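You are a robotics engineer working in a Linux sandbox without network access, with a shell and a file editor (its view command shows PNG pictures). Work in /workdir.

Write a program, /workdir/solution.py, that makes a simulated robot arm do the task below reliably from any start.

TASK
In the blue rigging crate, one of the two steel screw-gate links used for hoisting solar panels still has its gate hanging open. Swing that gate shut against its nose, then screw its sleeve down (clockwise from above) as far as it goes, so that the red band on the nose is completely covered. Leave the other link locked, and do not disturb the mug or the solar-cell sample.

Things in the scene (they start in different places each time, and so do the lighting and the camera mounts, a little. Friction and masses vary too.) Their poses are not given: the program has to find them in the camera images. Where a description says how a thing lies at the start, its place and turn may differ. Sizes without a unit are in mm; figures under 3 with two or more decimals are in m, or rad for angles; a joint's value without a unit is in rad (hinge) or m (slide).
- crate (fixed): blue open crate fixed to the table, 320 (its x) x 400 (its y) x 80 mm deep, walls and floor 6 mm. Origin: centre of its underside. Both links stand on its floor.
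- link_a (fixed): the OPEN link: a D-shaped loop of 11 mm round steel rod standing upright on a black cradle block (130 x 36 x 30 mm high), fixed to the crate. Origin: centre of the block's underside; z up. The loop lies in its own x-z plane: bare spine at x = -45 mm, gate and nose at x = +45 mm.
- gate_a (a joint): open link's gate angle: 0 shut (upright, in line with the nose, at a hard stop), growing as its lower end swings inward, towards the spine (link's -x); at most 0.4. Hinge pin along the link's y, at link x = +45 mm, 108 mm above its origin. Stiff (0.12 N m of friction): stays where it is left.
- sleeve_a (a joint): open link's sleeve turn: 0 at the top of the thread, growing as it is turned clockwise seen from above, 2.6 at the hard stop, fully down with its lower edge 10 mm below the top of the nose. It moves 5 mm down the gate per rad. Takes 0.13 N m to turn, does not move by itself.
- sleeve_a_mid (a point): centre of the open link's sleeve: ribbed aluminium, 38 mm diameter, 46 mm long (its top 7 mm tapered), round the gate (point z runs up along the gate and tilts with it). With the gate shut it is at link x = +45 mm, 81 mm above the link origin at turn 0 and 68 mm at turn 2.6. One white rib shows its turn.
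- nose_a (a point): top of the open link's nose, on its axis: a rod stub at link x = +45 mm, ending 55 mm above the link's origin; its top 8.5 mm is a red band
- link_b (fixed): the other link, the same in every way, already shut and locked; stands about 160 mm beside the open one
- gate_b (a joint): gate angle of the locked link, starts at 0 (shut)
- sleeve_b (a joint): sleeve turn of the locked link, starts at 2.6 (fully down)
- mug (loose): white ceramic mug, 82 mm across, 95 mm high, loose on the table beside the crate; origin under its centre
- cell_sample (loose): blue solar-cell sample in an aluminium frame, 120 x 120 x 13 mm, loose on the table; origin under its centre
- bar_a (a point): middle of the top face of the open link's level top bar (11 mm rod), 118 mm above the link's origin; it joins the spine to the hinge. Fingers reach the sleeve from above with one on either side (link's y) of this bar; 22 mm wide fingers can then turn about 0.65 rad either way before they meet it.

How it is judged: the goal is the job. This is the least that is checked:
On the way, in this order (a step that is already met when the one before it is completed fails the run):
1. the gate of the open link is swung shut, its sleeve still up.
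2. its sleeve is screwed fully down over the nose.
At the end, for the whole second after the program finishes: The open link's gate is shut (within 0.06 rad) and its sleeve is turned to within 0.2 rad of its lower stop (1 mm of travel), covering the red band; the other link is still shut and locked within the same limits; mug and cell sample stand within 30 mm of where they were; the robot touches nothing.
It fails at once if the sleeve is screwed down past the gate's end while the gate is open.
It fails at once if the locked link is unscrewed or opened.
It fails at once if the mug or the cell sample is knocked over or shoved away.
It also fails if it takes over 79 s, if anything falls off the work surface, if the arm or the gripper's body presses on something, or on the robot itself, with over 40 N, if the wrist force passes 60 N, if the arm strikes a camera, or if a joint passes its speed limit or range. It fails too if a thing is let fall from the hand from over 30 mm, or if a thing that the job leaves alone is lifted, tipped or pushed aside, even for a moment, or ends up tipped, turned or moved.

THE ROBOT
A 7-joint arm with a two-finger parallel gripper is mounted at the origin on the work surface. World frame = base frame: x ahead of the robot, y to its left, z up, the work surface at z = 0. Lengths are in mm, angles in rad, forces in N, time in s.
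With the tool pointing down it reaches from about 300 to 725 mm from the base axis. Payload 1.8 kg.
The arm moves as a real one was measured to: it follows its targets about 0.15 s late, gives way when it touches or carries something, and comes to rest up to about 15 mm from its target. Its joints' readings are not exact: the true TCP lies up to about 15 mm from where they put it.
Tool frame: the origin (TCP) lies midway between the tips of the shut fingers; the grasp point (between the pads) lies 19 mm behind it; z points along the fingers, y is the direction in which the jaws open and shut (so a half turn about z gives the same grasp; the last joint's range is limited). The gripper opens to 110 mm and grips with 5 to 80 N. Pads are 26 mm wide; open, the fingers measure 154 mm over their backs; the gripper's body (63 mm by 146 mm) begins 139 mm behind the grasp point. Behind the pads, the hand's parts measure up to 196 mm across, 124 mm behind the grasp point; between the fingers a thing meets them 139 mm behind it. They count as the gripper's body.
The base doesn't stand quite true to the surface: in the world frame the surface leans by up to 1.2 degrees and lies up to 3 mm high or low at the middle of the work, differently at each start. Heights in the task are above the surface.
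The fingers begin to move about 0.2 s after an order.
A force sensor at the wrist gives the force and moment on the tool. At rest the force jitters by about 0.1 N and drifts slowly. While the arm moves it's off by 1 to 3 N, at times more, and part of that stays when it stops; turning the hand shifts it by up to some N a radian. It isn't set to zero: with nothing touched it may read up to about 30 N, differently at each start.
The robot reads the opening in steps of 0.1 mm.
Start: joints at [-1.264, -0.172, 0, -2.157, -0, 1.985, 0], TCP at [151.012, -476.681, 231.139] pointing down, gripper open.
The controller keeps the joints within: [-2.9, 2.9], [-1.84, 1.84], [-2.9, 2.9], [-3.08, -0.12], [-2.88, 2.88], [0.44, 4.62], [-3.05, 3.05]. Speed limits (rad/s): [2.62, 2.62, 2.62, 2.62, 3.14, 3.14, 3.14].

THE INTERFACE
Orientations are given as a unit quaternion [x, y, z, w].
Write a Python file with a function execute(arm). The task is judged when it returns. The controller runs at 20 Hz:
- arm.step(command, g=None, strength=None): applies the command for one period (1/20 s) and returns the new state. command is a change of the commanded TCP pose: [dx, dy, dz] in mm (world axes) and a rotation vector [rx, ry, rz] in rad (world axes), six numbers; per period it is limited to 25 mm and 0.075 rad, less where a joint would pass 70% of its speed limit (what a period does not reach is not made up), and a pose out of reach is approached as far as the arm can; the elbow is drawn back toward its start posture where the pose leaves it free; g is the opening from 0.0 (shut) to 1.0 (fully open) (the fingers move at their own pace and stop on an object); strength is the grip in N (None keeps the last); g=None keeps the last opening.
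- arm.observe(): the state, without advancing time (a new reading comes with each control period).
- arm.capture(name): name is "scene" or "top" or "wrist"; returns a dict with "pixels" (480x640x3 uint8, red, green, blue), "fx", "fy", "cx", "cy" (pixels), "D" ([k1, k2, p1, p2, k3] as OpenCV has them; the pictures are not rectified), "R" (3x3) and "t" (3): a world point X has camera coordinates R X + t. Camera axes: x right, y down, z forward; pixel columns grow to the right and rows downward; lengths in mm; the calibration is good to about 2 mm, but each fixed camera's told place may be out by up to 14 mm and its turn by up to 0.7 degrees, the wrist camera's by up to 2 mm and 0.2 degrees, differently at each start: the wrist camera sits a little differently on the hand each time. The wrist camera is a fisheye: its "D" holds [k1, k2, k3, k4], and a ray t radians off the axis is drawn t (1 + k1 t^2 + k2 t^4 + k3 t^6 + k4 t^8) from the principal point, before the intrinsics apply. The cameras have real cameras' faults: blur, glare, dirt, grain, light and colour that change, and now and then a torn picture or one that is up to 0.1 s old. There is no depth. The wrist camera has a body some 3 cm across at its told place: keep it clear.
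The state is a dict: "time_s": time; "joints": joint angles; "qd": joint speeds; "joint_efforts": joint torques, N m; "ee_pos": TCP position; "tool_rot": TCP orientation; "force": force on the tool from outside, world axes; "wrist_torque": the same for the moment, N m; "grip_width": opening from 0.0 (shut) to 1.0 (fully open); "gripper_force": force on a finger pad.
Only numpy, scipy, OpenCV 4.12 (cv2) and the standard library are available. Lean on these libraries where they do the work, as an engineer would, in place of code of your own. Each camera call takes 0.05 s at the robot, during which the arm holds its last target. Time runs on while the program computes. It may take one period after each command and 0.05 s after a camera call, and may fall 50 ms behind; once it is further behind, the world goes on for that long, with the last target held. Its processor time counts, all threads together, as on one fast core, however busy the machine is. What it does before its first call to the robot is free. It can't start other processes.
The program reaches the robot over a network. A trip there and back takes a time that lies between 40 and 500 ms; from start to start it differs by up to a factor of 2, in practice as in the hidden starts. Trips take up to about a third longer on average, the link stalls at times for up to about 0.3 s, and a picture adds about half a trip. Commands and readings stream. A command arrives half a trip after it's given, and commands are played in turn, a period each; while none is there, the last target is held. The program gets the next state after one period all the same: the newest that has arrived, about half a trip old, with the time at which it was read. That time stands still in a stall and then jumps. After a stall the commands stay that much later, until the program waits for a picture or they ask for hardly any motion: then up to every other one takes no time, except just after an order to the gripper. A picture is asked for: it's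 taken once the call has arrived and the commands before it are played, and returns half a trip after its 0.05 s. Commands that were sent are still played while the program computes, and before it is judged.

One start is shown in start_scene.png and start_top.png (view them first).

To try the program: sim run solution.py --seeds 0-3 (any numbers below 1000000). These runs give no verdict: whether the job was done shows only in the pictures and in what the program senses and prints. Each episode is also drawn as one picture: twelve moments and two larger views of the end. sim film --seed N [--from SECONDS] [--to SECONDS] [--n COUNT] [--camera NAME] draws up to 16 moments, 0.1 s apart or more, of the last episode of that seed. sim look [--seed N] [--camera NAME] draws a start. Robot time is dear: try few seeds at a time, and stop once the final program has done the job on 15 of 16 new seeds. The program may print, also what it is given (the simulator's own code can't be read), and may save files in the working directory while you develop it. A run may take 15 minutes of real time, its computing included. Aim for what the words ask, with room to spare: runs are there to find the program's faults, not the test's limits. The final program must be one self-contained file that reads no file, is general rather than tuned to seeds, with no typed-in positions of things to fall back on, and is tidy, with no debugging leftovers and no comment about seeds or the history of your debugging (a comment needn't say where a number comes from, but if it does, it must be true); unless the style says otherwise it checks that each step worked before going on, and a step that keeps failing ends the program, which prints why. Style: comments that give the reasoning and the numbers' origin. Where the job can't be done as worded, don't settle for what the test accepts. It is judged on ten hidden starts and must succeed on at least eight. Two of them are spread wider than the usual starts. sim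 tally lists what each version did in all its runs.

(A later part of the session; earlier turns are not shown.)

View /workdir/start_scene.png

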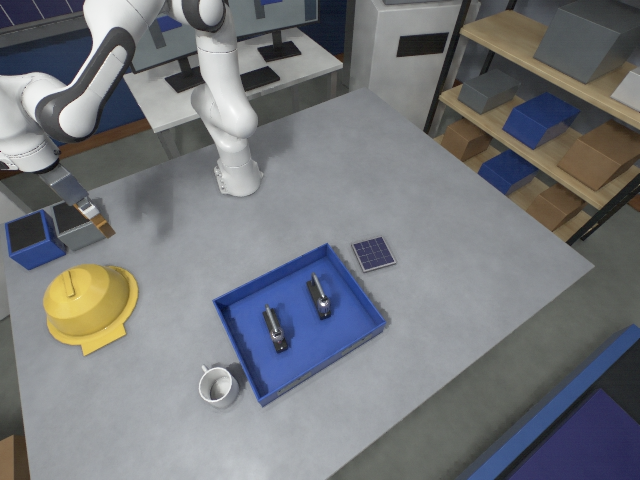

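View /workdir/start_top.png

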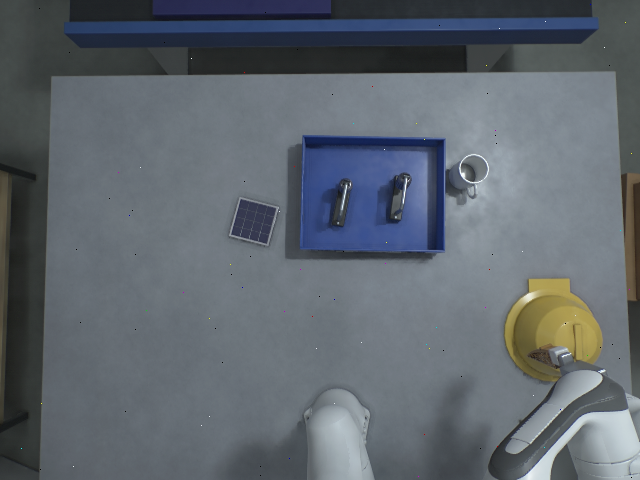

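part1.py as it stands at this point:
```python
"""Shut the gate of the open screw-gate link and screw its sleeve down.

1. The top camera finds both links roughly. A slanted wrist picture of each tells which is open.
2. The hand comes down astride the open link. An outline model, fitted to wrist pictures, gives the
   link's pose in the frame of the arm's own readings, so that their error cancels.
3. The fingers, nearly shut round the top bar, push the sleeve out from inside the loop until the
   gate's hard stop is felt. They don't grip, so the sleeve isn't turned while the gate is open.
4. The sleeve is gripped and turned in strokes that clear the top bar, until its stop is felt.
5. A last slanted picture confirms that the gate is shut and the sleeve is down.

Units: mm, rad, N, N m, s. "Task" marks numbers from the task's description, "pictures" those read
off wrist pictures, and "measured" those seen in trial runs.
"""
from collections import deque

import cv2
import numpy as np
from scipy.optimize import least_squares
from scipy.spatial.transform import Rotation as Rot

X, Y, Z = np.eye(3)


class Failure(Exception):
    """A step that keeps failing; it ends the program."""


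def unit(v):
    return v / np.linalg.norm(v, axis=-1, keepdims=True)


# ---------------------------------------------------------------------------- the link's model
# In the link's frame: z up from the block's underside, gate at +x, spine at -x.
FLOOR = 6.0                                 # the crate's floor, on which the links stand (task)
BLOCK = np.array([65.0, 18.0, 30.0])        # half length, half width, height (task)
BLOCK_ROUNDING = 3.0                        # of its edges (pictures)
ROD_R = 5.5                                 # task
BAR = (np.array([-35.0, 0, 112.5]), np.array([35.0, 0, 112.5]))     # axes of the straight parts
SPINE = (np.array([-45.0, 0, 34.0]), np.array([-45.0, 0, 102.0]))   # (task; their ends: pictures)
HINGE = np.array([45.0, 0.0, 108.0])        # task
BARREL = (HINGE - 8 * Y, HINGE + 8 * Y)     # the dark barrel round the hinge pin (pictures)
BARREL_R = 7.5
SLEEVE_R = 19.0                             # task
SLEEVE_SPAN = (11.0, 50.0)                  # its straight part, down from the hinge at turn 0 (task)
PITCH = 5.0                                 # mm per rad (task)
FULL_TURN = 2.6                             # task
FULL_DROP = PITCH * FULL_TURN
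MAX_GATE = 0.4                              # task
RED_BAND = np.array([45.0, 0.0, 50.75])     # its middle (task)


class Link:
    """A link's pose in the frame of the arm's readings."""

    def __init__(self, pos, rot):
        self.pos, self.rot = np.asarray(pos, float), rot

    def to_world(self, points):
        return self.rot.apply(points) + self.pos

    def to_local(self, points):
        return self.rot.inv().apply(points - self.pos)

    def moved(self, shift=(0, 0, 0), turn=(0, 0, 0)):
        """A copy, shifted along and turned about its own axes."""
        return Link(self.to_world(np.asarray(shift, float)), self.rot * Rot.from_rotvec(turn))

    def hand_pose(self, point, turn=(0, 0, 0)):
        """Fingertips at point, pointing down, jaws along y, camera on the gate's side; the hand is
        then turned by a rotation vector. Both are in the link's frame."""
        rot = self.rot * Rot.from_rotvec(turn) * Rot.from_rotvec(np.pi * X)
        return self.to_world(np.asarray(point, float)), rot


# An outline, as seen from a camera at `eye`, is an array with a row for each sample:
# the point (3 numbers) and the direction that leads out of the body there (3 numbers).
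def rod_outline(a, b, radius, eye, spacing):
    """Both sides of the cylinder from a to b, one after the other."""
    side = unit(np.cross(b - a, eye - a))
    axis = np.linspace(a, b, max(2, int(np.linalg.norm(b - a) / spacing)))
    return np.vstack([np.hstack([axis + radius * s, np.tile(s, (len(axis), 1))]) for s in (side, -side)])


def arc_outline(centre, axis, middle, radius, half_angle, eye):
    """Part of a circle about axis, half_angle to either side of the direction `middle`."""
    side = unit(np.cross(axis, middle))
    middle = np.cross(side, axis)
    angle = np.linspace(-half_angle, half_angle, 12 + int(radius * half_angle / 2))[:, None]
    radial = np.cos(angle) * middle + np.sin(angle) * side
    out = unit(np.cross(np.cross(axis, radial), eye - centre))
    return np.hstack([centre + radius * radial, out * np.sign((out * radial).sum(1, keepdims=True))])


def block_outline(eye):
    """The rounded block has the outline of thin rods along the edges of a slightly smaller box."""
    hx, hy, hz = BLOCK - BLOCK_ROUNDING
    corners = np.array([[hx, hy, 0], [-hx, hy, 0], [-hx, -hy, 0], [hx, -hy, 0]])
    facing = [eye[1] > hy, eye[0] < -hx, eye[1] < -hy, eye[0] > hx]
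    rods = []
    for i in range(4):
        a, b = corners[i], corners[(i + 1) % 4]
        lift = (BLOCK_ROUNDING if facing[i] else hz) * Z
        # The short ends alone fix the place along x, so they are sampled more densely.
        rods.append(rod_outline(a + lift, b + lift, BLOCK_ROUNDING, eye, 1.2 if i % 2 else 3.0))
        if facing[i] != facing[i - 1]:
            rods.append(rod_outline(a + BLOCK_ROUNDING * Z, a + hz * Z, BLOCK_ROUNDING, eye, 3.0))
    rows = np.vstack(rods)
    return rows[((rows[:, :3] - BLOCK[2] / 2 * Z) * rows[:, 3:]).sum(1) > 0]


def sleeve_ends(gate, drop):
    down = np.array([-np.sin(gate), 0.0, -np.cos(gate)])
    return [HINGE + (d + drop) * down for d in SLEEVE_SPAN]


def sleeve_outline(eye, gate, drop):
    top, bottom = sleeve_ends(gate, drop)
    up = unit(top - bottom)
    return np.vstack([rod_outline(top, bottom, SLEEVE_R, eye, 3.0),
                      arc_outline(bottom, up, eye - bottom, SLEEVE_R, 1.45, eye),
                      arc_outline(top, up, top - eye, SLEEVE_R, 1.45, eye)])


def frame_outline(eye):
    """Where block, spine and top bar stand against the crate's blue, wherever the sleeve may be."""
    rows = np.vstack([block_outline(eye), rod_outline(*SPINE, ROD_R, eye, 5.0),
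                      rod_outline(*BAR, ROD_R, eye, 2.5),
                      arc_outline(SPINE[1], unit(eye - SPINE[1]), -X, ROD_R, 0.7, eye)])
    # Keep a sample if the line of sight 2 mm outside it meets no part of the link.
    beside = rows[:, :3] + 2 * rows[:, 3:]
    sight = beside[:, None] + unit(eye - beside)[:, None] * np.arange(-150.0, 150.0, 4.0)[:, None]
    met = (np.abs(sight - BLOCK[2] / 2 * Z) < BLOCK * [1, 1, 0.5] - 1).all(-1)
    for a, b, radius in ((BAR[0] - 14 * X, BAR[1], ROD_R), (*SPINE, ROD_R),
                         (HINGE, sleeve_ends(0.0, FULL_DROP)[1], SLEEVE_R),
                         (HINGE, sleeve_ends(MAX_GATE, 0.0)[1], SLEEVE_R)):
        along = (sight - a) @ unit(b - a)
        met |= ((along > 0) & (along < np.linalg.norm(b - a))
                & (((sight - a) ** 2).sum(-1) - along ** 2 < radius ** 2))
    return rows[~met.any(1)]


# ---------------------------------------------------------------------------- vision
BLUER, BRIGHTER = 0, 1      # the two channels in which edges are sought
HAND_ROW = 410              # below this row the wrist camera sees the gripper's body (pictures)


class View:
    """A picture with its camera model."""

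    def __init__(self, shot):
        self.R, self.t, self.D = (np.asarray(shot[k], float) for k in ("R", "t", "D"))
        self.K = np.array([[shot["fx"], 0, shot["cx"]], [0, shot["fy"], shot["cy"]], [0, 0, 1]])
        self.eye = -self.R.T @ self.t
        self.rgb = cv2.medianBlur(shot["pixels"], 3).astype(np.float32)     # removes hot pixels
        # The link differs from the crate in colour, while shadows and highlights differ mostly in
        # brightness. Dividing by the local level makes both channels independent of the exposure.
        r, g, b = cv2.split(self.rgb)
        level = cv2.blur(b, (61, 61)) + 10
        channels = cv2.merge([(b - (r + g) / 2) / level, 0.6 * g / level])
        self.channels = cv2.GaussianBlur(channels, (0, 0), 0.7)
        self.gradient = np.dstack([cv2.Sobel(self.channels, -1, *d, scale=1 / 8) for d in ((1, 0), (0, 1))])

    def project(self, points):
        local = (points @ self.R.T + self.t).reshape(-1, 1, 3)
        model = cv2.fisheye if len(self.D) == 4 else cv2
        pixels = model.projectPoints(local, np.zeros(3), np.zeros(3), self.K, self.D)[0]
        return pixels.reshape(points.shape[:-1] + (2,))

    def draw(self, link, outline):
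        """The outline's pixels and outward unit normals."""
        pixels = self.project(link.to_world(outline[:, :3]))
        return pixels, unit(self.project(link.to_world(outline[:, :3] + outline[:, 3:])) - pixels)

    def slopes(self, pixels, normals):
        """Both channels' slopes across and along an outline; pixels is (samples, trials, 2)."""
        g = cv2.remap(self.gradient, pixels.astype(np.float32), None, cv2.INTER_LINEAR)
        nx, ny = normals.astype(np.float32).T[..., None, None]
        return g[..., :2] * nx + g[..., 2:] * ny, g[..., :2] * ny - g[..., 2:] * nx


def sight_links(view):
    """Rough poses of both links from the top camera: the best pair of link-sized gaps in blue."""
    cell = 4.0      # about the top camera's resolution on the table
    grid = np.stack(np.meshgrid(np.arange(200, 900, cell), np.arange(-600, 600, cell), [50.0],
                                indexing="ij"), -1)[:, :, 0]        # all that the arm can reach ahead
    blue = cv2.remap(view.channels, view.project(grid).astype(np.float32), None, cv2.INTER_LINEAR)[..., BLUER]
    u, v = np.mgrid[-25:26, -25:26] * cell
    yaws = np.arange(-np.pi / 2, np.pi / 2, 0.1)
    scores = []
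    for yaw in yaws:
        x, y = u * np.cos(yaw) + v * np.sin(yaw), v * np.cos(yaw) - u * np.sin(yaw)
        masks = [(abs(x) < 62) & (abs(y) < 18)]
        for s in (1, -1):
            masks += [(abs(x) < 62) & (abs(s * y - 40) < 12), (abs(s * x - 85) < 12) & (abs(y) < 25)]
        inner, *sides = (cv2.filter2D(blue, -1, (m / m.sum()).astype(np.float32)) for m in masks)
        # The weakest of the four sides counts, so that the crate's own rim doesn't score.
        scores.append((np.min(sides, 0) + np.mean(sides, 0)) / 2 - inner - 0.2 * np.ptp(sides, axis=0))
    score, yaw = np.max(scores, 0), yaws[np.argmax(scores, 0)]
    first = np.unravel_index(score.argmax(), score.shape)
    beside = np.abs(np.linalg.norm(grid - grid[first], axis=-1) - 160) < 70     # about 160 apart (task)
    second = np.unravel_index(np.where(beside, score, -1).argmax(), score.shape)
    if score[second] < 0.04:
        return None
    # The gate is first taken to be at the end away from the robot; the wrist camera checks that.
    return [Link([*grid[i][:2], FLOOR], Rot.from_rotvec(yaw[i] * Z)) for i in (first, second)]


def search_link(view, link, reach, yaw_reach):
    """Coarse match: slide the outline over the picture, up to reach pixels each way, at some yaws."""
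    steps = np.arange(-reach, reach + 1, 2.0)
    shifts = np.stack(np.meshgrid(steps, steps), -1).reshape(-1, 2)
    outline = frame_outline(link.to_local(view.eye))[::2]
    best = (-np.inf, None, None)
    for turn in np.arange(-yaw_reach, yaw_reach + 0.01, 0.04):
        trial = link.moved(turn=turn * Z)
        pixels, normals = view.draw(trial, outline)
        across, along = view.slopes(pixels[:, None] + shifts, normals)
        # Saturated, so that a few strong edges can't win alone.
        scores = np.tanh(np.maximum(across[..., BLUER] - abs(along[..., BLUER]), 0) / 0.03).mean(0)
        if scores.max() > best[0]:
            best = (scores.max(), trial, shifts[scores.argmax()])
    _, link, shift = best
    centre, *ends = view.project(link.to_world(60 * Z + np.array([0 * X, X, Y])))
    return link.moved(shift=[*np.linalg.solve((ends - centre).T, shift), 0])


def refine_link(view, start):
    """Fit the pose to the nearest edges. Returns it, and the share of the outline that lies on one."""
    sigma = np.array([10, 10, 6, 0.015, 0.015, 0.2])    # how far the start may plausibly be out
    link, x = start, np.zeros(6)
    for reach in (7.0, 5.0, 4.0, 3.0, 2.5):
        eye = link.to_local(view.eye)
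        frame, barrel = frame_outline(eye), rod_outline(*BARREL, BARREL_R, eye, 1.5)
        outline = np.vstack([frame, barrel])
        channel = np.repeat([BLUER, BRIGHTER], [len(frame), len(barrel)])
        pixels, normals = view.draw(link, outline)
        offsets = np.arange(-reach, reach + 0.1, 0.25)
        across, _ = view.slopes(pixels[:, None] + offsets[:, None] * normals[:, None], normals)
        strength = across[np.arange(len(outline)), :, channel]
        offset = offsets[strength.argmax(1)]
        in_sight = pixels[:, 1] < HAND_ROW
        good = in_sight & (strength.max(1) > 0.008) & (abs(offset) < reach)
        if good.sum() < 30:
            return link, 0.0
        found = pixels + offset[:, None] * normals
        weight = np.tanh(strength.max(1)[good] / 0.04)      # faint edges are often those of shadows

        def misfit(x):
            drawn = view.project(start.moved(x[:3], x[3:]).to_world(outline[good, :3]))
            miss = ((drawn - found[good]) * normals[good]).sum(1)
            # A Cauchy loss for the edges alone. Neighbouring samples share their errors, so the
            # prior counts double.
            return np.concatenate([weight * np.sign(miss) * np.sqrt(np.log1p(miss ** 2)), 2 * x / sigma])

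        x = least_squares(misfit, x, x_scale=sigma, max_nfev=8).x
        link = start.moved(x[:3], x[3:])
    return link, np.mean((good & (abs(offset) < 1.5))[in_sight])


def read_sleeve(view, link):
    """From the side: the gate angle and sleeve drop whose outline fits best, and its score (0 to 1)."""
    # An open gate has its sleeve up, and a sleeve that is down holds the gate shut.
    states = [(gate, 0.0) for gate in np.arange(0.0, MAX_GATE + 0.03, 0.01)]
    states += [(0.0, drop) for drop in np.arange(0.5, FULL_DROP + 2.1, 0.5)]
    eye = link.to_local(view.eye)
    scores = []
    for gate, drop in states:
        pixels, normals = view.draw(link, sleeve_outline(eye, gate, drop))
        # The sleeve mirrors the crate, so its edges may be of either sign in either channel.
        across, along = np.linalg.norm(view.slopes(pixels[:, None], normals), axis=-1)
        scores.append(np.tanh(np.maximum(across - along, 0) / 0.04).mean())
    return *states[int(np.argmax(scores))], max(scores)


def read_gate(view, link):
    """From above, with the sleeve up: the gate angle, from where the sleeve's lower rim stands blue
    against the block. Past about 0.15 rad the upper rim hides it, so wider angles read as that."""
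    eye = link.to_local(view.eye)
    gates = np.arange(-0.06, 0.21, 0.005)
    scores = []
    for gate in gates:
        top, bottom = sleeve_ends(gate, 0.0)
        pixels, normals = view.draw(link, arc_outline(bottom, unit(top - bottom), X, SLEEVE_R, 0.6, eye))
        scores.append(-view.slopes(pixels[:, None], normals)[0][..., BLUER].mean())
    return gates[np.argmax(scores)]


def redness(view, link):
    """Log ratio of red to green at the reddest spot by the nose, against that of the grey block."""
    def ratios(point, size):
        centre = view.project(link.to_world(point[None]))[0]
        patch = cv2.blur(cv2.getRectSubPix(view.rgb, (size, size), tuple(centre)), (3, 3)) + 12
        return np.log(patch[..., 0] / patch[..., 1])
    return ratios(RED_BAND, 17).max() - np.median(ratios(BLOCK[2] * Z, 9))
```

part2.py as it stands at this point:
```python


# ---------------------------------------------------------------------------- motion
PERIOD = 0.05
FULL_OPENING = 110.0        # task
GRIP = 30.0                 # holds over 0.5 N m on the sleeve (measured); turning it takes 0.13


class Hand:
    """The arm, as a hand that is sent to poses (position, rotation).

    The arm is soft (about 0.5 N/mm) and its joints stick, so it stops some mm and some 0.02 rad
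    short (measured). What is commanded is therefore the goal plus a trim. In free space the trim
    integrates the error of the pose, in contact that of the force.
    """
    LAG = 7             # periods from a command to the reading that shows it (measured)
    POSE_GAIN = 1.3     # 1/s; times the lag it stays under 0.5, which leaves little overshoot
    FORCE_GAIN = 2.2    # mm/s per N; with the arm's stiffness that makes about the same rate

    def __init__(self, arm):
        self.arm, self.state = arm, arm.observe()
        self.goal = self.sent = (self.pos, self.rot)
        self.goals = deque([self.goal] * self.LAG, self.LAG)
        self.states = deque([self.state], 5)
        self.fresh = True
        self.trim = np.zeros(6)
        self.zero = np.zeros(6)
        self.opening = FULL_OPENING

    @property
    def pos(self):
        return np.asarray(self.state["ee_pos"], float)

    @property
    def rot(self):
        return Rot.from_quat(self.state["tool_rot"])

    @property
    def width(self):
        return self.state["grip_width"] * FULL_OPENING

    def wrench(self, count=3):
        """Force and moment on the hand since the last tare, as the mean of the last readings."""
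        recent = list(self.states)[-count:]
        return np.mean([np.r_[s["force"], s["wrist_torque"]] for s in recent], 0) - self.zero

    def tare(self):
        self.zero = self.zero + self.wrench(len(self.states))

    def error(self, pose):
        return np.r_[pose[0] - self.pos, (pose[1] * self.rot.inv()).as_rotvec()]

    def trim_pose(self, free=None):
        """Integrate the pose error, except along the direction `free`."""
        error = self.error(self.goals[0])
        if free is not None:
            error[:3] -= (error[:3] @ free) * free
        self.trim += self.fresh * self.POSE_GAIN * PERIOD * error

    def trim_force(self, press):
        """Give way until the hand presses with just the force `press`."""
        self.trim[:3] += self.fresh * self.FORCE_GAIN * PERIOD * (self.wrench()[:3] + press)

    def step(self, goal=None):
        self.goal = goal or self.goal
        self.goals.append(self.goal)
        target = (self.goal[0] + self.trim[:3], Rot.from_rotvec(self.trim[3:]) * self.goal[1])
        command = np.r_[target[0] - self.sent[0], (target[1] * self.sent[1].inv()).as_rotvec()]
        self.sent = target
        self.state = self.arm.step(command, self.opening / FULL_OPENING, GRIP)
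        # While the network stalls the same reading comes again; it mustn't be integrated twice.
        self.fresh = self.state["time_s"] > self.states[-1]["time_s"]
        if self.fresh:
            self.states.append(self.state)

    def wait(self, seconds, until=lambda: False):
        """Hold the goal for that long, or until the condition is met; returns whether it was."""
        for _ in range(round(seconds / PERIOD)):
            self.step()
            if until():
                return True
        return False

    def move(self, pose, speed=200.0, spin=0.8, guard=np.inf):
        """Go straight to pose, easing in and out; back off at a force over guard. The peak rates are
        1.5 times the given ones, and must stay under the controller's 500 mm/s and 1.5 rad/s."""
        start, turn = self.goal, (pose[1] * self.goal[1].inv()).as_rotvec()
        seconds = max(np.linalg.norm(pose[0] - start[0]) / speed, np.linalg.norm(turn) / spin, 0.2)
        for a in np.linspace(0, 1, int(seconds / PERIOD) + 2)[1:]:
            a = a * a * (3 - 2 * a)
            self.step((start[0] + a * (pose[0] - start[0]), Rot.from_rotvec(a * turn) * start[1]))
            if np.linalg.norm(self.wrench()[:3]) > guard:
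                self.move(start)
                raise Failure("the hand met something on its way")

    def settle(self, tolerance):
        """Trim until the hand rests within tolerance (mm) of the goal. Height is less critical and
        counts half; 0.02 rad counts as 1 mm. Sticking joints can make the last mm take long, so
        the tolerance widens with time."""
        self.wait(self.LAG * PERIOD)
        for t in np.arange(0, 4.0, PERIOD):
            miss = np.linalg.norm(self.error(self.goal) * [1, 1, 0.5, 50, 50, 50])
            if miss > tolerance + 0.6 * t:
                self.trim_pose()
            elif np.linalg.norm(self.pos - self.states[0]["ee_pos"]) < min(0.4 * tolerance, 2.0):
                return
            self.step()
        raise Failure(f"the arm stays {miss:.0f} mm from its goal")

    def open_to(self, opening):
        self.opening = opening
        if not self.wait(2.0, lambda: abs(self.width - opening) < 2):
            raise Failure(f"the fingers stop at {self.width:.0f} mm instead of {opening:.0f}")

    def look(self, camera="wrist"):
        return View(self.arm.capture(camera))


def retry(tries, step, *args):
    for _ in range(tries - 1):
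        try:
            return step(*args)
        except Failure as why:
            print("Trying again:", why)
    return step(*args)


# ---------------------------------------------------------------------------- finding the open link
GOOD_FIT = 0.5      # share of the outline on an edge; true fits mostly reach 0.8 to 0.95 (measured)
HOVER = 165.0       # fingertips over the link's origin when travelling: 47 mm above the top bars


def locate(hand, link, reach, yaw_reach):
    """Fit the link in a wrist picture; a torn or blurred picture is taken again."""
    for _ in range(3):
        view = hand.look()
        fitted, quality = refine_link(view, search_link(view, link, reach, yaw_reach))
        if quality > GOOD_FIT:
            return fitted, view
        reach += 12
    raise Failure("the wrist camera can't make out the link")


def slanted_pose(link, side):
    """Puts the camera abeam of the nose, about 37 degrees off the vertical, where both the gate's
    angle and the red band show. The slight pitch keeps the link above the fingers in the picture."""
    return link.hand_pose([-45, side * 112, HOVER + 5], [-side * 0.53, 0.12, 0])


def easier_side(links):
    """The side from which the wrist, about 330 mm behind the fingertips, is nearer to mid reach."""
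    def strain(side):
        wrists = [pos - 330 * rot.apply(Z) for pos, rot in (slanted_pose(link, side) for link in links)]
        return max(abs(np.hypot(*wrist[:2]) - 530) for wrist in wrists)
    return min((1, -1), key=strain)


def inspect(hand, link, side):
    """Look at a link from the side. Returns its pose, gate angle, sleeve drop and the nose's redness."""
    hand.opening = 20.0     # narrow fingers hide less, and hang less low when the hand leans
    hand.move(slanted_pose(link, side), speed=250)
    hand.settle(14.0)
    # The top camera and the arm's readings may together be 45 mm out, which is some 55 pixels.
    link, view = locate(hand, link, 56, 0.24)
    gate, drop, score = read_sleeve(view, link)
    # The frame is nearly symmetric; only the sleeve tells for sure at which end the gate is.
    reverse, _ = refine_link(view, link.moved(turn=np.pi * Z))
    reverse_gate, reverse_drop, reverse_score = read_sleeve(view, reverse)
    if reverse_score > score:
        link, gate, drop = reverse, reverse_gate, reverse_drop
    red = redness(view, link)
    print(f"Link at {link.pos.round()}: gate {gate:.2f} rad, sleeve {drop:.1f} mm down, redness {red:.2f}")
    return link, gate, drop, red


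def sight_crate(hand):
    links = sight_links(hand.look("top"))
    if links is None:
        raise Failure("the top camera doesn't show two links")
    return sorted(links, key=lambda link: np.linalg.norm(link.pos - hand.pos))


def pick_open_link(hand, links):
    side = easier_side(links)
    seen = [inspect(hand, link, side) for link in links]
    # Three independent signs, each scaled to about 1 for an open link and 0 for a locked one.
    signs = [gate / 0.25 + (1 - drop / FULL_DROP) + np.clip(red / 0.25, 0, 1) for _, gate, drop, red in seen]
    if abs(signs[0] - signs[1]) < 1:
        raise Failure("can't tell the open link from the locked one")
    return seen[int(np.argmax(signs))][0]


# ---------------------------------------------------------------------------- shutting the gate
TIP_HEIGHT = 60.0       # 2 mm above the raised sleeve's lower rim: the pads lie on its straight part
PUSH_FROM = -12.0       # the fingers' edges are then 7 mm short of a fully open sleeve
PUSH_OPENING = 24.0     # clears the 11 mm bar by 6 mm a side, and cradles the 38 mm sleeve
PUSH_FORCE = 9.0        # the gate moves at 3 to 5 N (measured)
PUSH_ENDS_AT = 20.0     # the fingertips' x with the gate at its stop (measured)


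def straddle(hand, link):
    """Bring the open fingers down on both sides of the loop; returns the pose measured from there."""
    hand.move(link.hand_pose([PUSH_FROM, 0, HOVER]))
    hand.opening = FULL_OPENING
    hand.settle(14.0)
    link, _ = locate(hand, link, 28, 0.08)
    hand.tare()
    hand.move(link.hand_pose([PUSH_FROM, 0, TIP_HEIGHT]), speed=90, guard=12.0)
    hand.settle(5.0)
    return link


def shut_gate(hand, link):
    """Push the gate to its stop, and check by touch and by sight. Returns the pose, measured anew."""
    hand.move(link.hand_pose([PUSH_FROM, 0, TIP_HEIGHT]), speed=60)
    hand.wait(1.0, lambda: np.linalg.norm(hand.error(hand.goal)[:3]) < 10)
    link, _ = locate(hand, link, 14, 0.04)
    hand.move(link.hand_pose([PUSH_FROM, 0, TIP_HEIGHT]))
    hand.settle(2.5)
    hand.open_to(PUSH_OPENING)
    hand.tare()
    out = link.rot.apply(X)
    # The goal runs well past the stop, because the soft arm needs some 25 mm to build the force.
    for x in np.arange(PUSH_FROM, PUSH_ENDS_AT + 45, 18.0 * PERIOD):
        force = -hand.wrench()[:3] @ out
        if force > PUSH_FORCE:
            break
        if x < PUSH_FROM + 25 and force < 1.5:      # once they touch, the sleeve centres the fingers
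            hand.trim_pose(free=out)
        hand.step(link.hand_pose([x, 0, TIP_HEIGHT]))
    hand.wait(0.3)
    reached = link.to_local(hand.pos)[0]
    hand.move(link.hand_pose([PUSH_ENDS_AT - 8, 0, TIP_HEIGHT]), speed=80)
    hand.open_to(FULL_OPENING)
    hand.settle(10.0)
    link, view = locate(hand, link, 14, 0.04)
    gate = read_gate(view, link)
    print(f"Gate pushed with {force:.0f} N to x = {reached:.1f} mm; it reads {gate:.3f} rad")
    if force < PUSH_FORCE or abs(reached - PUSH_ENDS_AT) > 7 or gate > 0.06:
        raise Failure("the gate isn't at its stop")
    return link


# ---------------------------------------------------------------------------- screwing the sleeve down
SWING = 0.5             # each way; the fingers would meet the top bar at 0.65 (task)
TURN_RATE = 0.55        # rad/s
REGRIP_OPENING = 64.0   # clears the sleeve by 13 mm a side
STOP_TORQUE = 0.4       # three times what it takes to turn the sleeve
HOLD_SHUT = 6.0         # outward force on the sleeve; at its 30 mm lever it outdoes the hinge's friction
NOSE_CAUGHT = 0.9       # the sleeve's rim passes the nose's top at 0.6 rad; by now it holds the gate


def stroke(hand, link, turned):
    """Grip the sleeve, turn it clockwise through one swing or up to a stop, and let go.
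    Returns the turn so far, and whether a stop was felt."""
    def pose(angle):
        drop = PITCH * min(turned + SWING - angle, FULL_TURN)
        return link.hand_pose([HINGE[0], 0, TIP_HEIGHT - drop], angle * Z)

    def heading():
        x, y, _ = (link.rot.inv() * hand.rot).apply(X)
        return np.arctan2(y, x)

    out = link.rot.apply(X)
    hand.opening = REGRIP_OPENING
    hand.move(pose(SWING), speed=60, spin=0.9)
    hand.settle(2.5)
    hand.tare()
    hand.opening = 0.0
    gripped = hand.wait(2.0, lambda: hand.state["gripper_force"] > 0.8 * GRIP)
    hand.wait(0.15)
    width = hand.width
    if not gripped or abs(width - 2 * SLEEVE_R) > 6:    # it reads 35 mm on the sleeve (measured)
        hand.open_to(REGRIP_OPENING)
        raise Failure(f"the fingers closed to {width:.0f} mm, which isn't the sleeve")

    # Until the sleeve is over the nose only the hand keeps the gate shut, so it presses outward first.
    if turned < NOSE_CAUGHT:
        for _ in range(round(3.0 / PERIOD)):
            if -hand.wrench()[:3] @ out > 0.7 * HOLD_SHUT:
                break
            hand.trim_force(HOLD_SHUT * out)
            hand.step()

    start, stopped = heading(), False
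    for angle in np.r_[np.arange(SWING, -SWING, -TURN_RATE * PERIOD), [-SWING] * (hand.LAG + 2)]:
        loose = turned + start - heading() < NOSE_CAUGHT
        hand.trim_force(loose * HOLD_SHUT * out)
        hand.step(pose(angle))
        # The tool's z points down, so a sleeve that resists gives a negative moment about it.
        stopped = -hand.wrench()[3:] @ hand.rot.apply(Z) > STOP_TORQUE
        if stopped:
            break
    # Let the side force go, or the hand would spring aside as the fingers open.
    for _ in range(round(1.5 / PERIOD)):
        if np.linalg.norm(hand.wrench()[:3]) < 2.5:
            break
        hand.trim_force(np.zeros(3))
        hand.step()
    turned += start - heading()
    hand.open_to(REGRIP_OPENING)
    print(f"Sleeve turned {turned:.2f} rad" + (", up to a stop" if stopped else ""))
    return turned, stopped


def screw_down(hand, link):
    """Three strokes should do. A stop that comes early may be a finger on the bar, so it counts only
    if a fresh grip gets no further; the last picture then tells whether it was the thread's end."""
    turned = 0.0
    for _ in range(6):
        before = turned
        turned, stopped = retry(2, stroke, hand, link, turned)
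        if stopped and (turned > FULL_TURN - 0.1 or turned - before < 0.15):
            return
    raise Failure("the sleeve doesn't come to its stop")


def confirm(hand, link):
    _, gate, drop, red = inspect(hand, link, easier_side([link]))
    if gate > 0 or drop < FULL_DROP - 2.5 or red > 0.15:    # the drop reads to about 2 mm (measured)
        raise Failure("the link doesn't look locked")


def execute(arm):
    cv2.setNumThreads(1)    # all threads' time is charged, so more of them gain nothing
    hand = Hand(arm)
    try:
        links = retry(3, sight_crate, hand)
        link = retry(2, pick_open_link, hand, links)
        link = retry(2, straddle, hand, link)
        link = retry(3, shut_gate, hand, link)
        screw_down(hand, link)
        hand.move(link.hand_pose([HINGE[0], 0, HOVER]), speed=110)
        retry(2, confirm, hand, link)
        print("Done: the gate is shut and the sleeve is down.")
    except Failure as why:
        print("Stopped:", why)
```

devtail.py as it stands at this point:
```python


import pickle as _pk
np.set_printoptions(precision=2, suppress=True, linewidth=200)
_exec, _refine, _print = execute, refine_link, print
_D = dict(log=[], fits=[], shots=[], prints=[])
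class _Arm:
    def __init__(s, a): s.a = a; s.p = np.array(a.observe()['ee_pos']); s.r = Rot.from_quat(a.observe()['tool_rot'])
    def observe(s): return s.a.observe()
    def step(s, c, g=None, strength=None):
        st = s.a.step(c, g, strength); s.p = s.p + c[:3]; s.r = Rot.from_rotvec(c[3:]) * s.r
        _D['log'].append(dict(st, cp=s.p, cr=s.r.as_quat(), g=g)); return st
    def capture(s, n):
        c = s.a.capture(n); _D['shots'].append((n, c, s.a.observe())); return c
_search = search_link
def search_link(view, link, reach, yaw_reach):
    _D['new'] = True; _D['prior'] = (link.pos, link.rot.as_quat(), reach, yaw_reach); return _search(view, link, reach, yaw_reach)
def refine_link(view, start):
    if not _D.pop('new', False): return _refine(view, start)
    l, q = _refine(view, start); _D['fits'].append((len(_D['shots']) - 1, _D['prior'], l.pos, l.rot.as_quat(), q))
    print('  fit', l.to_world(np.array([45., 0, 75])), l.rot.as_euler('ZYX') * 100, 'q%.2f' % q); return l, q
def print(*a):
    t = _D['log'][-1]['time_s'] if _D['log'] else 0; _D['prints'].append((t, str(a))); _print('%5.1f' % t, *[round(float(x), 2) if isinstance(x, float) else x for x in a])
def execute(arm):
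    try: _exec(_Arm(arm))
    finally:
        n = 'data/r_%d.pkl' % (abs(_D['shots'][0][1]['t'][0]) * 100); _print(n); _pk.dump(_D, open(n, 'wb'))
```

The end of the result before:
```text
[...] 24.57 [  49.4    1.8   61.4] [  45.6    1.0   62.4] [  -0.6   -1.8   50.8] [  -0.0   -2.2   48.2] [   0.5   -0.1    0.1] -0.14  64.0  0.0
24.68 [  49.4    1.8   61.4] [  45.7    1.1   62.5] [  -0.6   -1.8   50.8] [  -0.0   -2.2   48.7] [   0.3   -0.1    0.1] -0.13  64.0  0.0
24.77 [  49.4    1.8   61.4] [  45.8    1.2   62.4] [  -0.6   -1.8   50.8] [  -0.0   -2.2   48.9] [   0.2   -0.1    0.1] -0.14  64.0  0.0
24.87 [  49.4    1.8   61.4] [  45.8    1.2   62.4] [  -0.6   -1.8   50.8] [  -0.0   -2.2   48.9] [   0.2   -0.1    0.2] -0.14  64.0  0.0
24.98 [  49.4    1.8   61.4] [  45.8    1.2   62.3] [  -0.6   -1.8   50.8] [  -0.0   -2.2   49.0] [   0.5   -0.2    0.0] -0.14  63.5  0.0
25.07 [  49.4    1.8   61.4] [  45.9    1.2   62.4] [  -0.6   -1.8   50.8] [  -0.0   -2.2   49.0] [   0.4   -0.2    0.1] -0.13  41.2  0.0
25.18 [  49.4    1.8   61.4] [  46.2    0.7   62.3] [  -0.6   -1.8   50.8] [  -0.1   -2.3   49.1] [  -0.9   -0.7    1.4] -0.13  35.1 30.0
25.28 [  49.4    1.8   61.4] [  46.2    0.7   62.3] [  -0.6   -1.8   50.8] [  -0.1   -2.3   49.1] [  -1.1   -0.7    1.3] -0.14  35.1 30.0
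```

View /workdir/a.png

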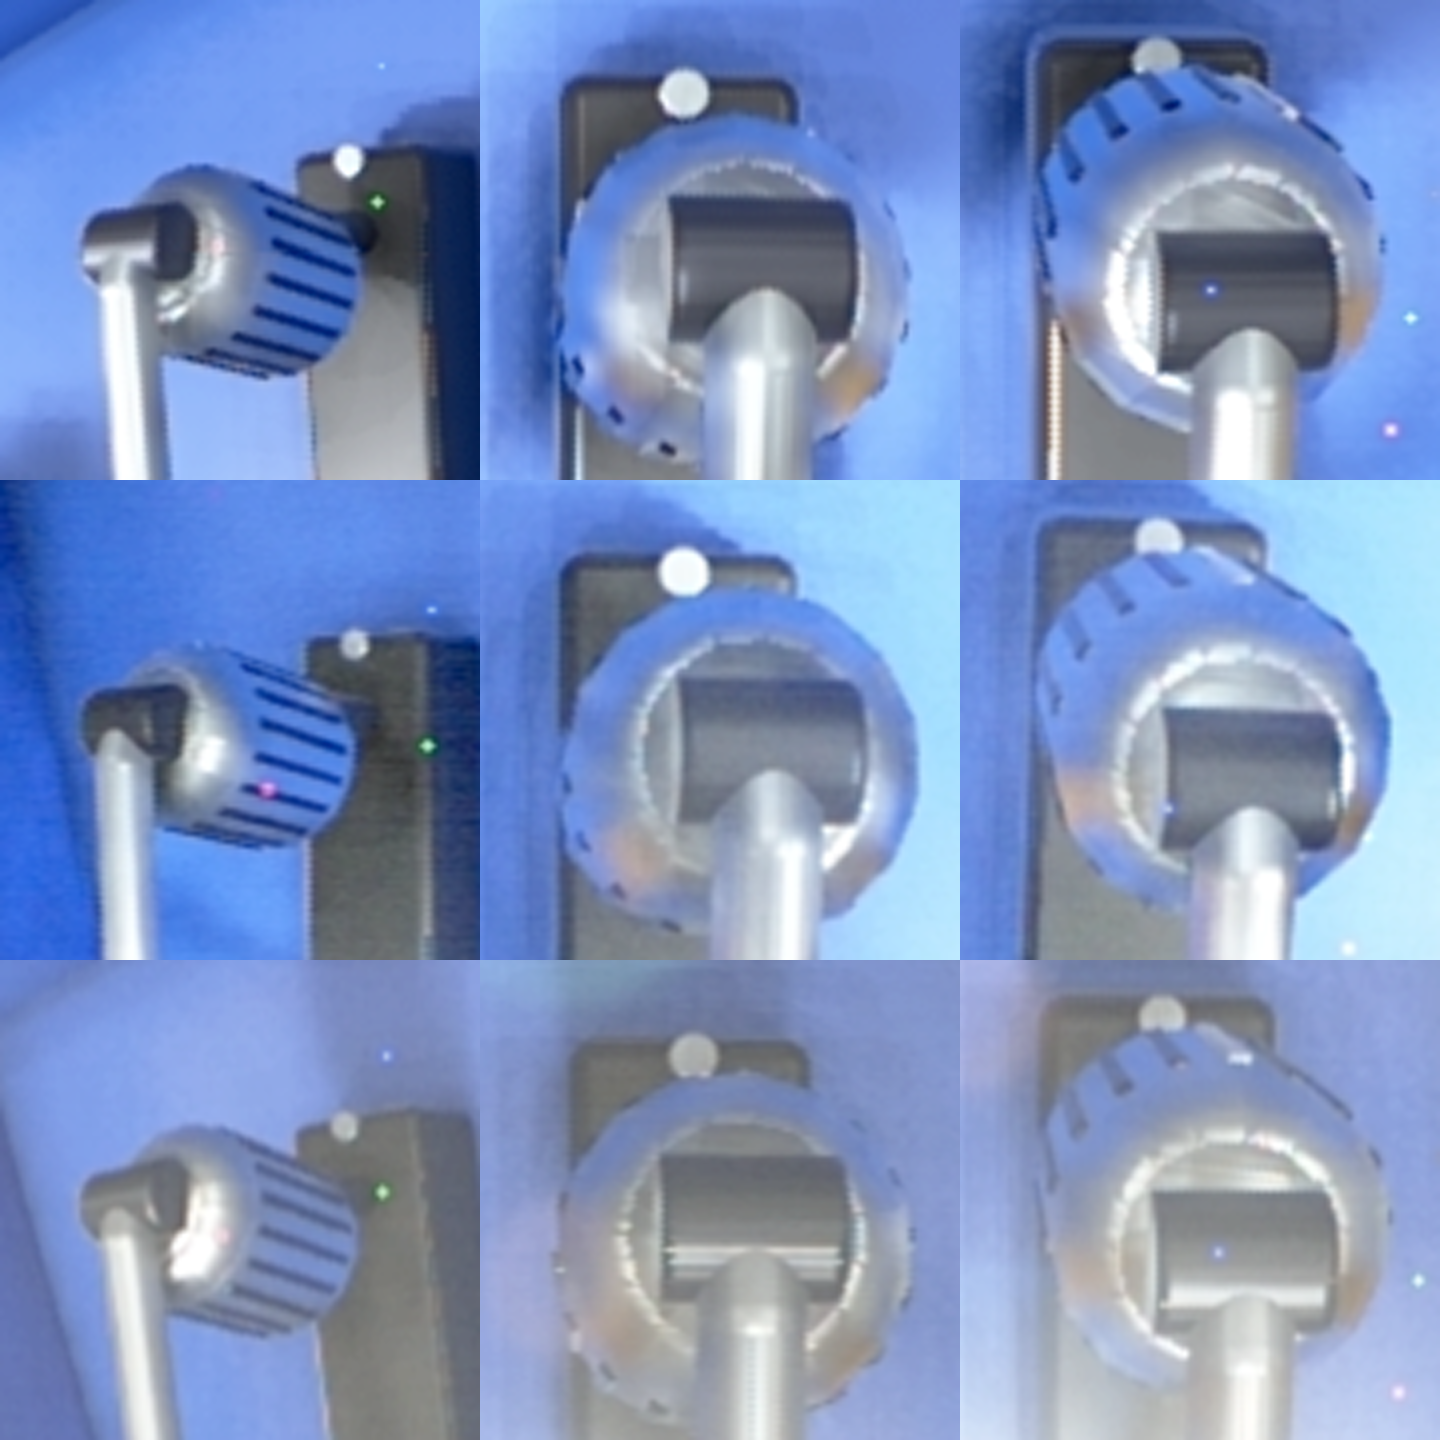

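```bash
cd /workdir; python3 - <<'E'
s=open('part1.py').read()
s=s[:s.index('\n\ndef redness')]
s=s.replace("RED_BAND = np.array([45.0, 0.0, 50.75])     # its middle (task)\n","")
open('part1.py','w').write(s)
s=open('part2.py').read()
def rep(a,b):
    global s
    assert s.count(a)==1,a
    s=s.replace(a,b)
def between(a,b,new):
    global s
    i=s.index(a); j=s.index(b,i); s=s[:i]+new+s[j:]
rep("self.states = deque([self.state], 5)","self.states = [self.state]")
between("    def wrench(","    def error(",'''    def wrench(self, count=3):
        """Force and moment on the hand, as the mean of the last readings less the sensor's zero."""
        return np.mean([raw_wrench(state) for state in self.states[-count:]], 0) - self.zero

    def tare(self):
        self.zero = self.zero + self.wrench(5)

''')
rep('''class Hand:''','''def raw_wrench(state):
    return np.r_[state["force"], state["wrist_torque"]]


class Hand:''')
rep('self.states[0]["ee_pos"]','self.states[-5]["ee_pos"]')
rep("GOOD_FIT = 0.5      # share of the outline on an edge; true fits mostly reach 0.8 to 0.95 (measured)",
    "GOOD_FIT = 0.38     # share of the outline on an edge; true fits reach 0.8, or 0.5 in glare (measured)\nGOOD_SLEEVE = 0.35  # the sleeve scores about 0.6 where it is, and 0.3 elsewhere (measured)")
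between("def slanted_pose","def easier_side",'''def slanted_pose(link, side):
    """Puts the camera abeam of the nose, about 37 degrees off the vertical, where the gate's angle and
    the sleeve's height show. The slight pitch keeps the link above the fingers in the picture."""
    return link.hand_pose([-40, side * 112, HOVER + 5], [-side * 0.53, 0.09, 0])


''')
between("def inspect","def sight_crate",'''def inspect_from(hand, link, side):
    """Look at a link from one side. Returns its pose, gate angle and sleeve drop."""
    hand.opening = 20.0     # narrow fingers hide less, and hang less low when the hand leans
    hand.move(slanted_pose(link, side), speed=250)
    hand.settle(14.0)
    # The top camera and the arm's readings may together be 45 mm out, which is some 55 pixels.
    link, view = locate(hand, link, 56, 0.24)
    # The frame is nearly symmetric; only the sleeve tells for sure at which end the gate is.
    reverse, _ = refine_link(view, link.moved(turn=np.pi * Z))
    link, gate, drop, score = max(((pose, *read_sleeve(view, pose)) for pose in (link, reverse)),
                                  key=lambda reading: reading[-1])
    if score < GOOD_SLEEVE:
        raise Failure("the wrist camera can't make out the sleeve")
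    print(f"Link at {link.pos.round()}: gate {gate:.2f} rad, sleeve {drop:.1f} mm down")
    return link, gate, drop


def inspect(hand, link, side):
    """A lamp's glare can blind the camera from one side, and then the other is tried."""
    try:
        return inspect_from(hand, link, side)
    except Failure as why:
        print("Trying the other side:", why)
        return inspect_from(hand, link, -side)


''')
between("    # Three independent","        raise Failure(\"can't tell",'''    # Two signs, each scaled to about 1 for an open link and 0 for a locked one.
    signs = [min(gate / 0.2, 1) + (1 - drop / FULL_DROP) for _, gate, drop in seen]
    if max(signs) < 1.2 or min(signs) > 0.7:
''')
rep("or gate > 0.06:","or gate > 0.04:")
between("def stroke","    hand.opening = 0.0",'''def heading(link, state):
    """How far the hand is turned anticlockwise from the link's x."""
    x, y, _ = (link.rot.inv() * Rot.from_quat(state["tool_rot"])).apply(X)
    return np.arctan2(y, x)


def stroke(hand, link, turned):
    """Grip the sleeve, turn it clockwise through one swing or up to a stop, and let go.
    Returns the turn so far, and the hand's heading at the stop (None if it felt none)."""
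    def pose(angle, turn):
        return link.hand_pose([HINGE[0], 0, TIP_HEIGHT - PITCH * min(turn, FULL_TURN)], angle * Z)

    # The sensor's zero shifts as the hand turns, by up to 0.45 N m over a swing (measured), which
    # would pass for a stop. The empty swing back shows by how much.
    first = len(hand.states)
    hand.opening = REGRIP_OPENING
    hand.move(pose(-SWING, turned), speed=60, spin=0.9)
    hand.move(pose(SWING, turned), spin=0.9)
    hand.settle(2.5)
    empty = hand.states[first:]
    drift = Polynomials.polyfit([heading(link, s) for s in empty], [raw_wrench(s) for s in empty], 2)
    hand.tare()
    zero = hand.zero - Polynomials.polyval(heading(link, hand.state), drift)

''')
s=s.replace("Polynomials.","polynomial.")
rep("    if turned < NOSE_CAUGHT:\n","    out = link.rot.apply(X)\n    if turned < NOSE_CAUGHT:\n")
between("    start, stopped = heading()","def execute",'''    start, stop = heading(link, hand.state), None
    for angle in np.r_[np.arange(SWING, -SWING, -TURN_RATE * PERIOD), [-SWING] * (hand.LAG + 3)]:
        now = heading(link, hand.state)
        hand.zero = zero + polynomial.polyval(now, drift)
        # The tool's z points down, so a sleeve that resists gives a negative moment about it.
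        if -hand.wrench()[3:] @ hand.rot.apply(Z) > STOP_TORQUE:
            stop = now      # the hand runs on a little; the pads slip and so limit the torque
            break
        hand.trim_force((turned + start - now < NOSE_CAUGHT) * HOLD_SHUT * out)
        hand.step(pose(angle, turned + SWING - angle))
    # Let the side force go, or the hand would spring aside as the fingers open.
    for _ in range(round(1.5 / PERIOD)):
        if stop is not None or np.linalg.norm(hand.wrench()[:3]) < 2.5:
            break
        hand.trim_force(np.zeros(3))
        hand.step()
    hand.open_to(REGRIP_OPENING)
    turned += start - now
    print(f"Sleeve turned {turned:.2f} rad" + ("" if stop is None else ", up to a stop"))
    return turned, stop


def screw_down(hand, link):
    """Three strokes should do. The sleeve may start part of a turn down, so the count alone can't
    tell the thread's end. A stop counts if most of the thread is behind and the fingers are well
    clear of the bar, or else if a fresh grip gets no further."""
    turned = 0.0
    for _ in range(6):
        before = turned
        turned, stop = retry(2, stroke, hand, link, turned)
        if stop is not None and (turned > 2.0 and stop > -0.35 or turned - before < 0.2):
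            return
    raise Failure("the sleeve doesn't come to its stop")


def confirm(hand, link):
    _, gate, drop = inspect(hand, link, easier_side([link]))
    if gate > 0 or drop < FULL_DROP - 2.5:      # the drop reads to 1 or 2 mm (measured)
        raise Failure("the link doesn't look locked")


''')
open('part2.py','w').write(s)
s=open('part1.py').read()
rep("import numpy as np\n","import numpy as np\nfrom numpy.polynomial import polynomial\n")
open('part1.py','w').write(s)
s=open('devtail.py').read()
s=s.replace("def print(*a):","_rs = read_sleeve\ndef read_sleeve(v, l):\n    r = _rs(v, l); _D.setdefault('sl', []).append(r); return r\ndef print(*a):").replace("_print(n);","_print(n, 'sleeve scores', np.array(_D['sl'])[:, 2]);")
open('devtail.py','w').write(s)
E
cat part1.py part2.py devtail.py > dev.py; sim run dev.py --seeds 13,2,28,39
```

```text
seed 13: ran (46.63 s, 1.75 s of it while the program computed)
  peaks (forces smoothed over 0.04 s; joint_speed as a share of its limit): {'wrist_N': 13.33, 'joint_speed': 0.58}
  printed:
      3.9   fit [639.42  87.85  73.44] [-55.4    0.23  -3.13] q0.65
      3.9 Link at [600. 110.  -1.]: gate 0.24 rad, sleeve 0.0 mm down
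      5.8   fit [644.13 275.03  75.04] [-5.7   1.34 -0.79] q0.48
      5.8 Link at [598. 277.   1.]: gate 0.00 rad, sleeve 13.5 mm down
      8.1   fit [641.91  83.12  81.96] [-55.74  -1.1   -1.64] q0.86
     10.8   fit [641.14  87.5   84.31] [-53.26  -1.25  -1.86] q0.69
     17.6   fit [638.87  86.94  79.5 ] [-55.09   0.06  -1.56] q0.85
     17.6 Gate pushed with 9 N to x = 19.9 mm; it reads -0.035 rad
     26.5 Sleeve turned 0.90 rad
     35.2 Sleeve turned 1.81 rad
     41.5 Sleeve turned 2.14 rad, up to a stop
     44.4   fit [639.51  87.05  75.23] [-55.59  -0.59  -3.16] q0.61
     44.4 Link at [600. 109.   0.]: gate 0.00 rad, sleeve 12.0 mm down
     44.4 Done: the gate is shut and the sleeve is down.
    data/r_6968.pkl sleeve scores [0.75 0.27 0.8  0.27 0.7  0.26]
seed 2: ran (45.89 s, 1.76 s of it while the program computed)
  peaks (forces smoothed over 0.04 s; joint_speed as a share of its limit): {'wrist_N': 12.23, 'joint_speed': 0.56}
  printed:
      2.7   fit [ 535.72 -229.38   74.25] [-91.81   0.55  -1.95] q0.71
      2.7 Link at [ 507. -194.   -0.]: gate 0.27 rad, sleeve 0.0 mm down
      4.6   fit [ 651.91 -108.99   77.55] [-86.48  -0.14  -1.91] q0.70
      4.6 Link at [622. -76.   3.]: gate 0.00 rad, sleeve 12.0 mm down
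      6.6   fit [ 540.63 -232.76   78.38] [-92.32  -1.    -0.59] q0.84
      9.2   fit [ 541.86 -228.67   78.86] [-92.15  -1.17  -0.03] q0.79
     16.0   fit [ 540.03 -227.9    74.88] [-92.55  -0.23  -0.03] q0.82
     16.0 Gate pushed with 9 N to x = 21.5 mm; it reads -0.030 rad
     26.6 Sleeve turned 0.93 rad
     33.7 Sleeve turned 1.81 rad
     41.3 Sleeve turned 2.35 rad, up to a stop
     43.8   fit [ 537.18 -228.72   73.95] [-91.88  -0.16  -1.94] q0.75
     43.8 Link at [ 509. -194.   -1.]: gate 0.00 rad, sleeve 12.0 mm down
     43.8 Done: the gate is shut and the sleeve is down.
    data/r_3853.pkl sleeve scores [0.67 0.2  0.72 0.22 0.71 0.2 ]
seed 28: ran (43.14 s, 1.77 s of it while the program computed)
  peaks (forces smoothed over 0.04 s; joint_speed as a share of its limit): {'wrist_N': 11.67, 'joint_speed': 0.56}
  printed:
      4.3   fit [625.51 150.88  86.32] [65.14 -1.31  0.97] q0.71
      4.3 Link at [590. 125.  11.]: gate 0.17 rad, sleeve 0.0 mm down
      6.2   fit [545.29 286.03  85.81] [56.45 -1.89  0.  ] q0.62
      6.2 Link at [508. 263.  10.]: gate 0.00 rad, sleeve 10.0 mm down
      8.9   fit [615.67 153.07  85.32] [65.47 -1.39 -0.48] q0.91
     11.4   fit [613.89 157.05  87.38] [65.97 -1.45 -1.65] q0.86
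     17.7   fit [613.28 157.71  88.27] [67.1  -2.05 -3.54] q0.75
     17.7 Gate pushed with 9 N to x = 18.3 mm; it reads -0.000 rad
     26.3 Sleeve turned 0.95 rad
     32.2 Sleeve turned 1.90 rad
     38.6 Sleeve turned 2.18 rad, up to a stop
     41.1   fit [622.36 156.6   91.54] [65.5  -2.78 -1.25] q0.69
     41.1 Link at [589. 130.  15.]: gate 0.00 rad, sleeve 12.0 mm down
     41.1 Done: the gate is shut and the sleeve is down.
    data/r_7038.pkl sleeve scores [0.59 0.13 0.49 0.17 0.68 0.13]
seed 39: ran (46.27 s, 1.75 s of it while the program computed)
  peaks (forces smoothed over 0.04 s; joint_speed as a share of its limit): {'wrist_N': 13.04, 'joint_speed': 0.64}
  printed:
      2.9   fit [ 587.59 -164.13   73.47] [-20.88   0.8   -0.82] q0.86
      2.9 Link at [ 543. -155.   -1.]: gate 0.00 rad, sleeve 12.0 mm down
      4.6   fit [618.46 -16.    75.92] [-47.59  -0.15  -1.06] q0.90
      4.6 Link at [578.   4.   1.]: gate 0.22 rad, sleeve 0.0 mm down
      6.8   fit [623.33 -20.57  80.59] [-49.18  -1.07   0.36] q0.77
      9.5   fit [623.61 -15.91  85.75] [-47.57  -2.2    0.11] q0.76
     16.4   fit [621.38 -16.52  81.34] [-48.45  -1.55   0.2 ] q0.86
     16.4 Gate pushed with 9 N to x = 19.5 mm; it reads -0.025 rad
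     26.1 Sleeve turned 0.90 rad
     33.5 Sleeve turned 1.79 rad
     41.7 Sleeve turned 2.41 rad, up to a stop
     44.3   fit [619.24 -16.33  78.74] [-48.25  -0.74  -0.52] q0.88
     44.3 Link at [580.   4.   3.]: gate 0.00 rad, sleeve 12.0 mm down
     44.3 Done: the gate is shut and the sleeve is down.
    data/r_4222.pkl sleeve scores [0.71 0.16 0.66 0.25 0.69 0.25]
seed 2 drawn, picture: /workdir/pics/film_13_2.png
seed 13 drawn, picture: /workdir/pics/film_13_13.png
seed 28 drawn, picture: /workdir/pics/film_13_28.png
seed 39 drawn, picture: /workdir/pics/film_13_39.png
4 run
```

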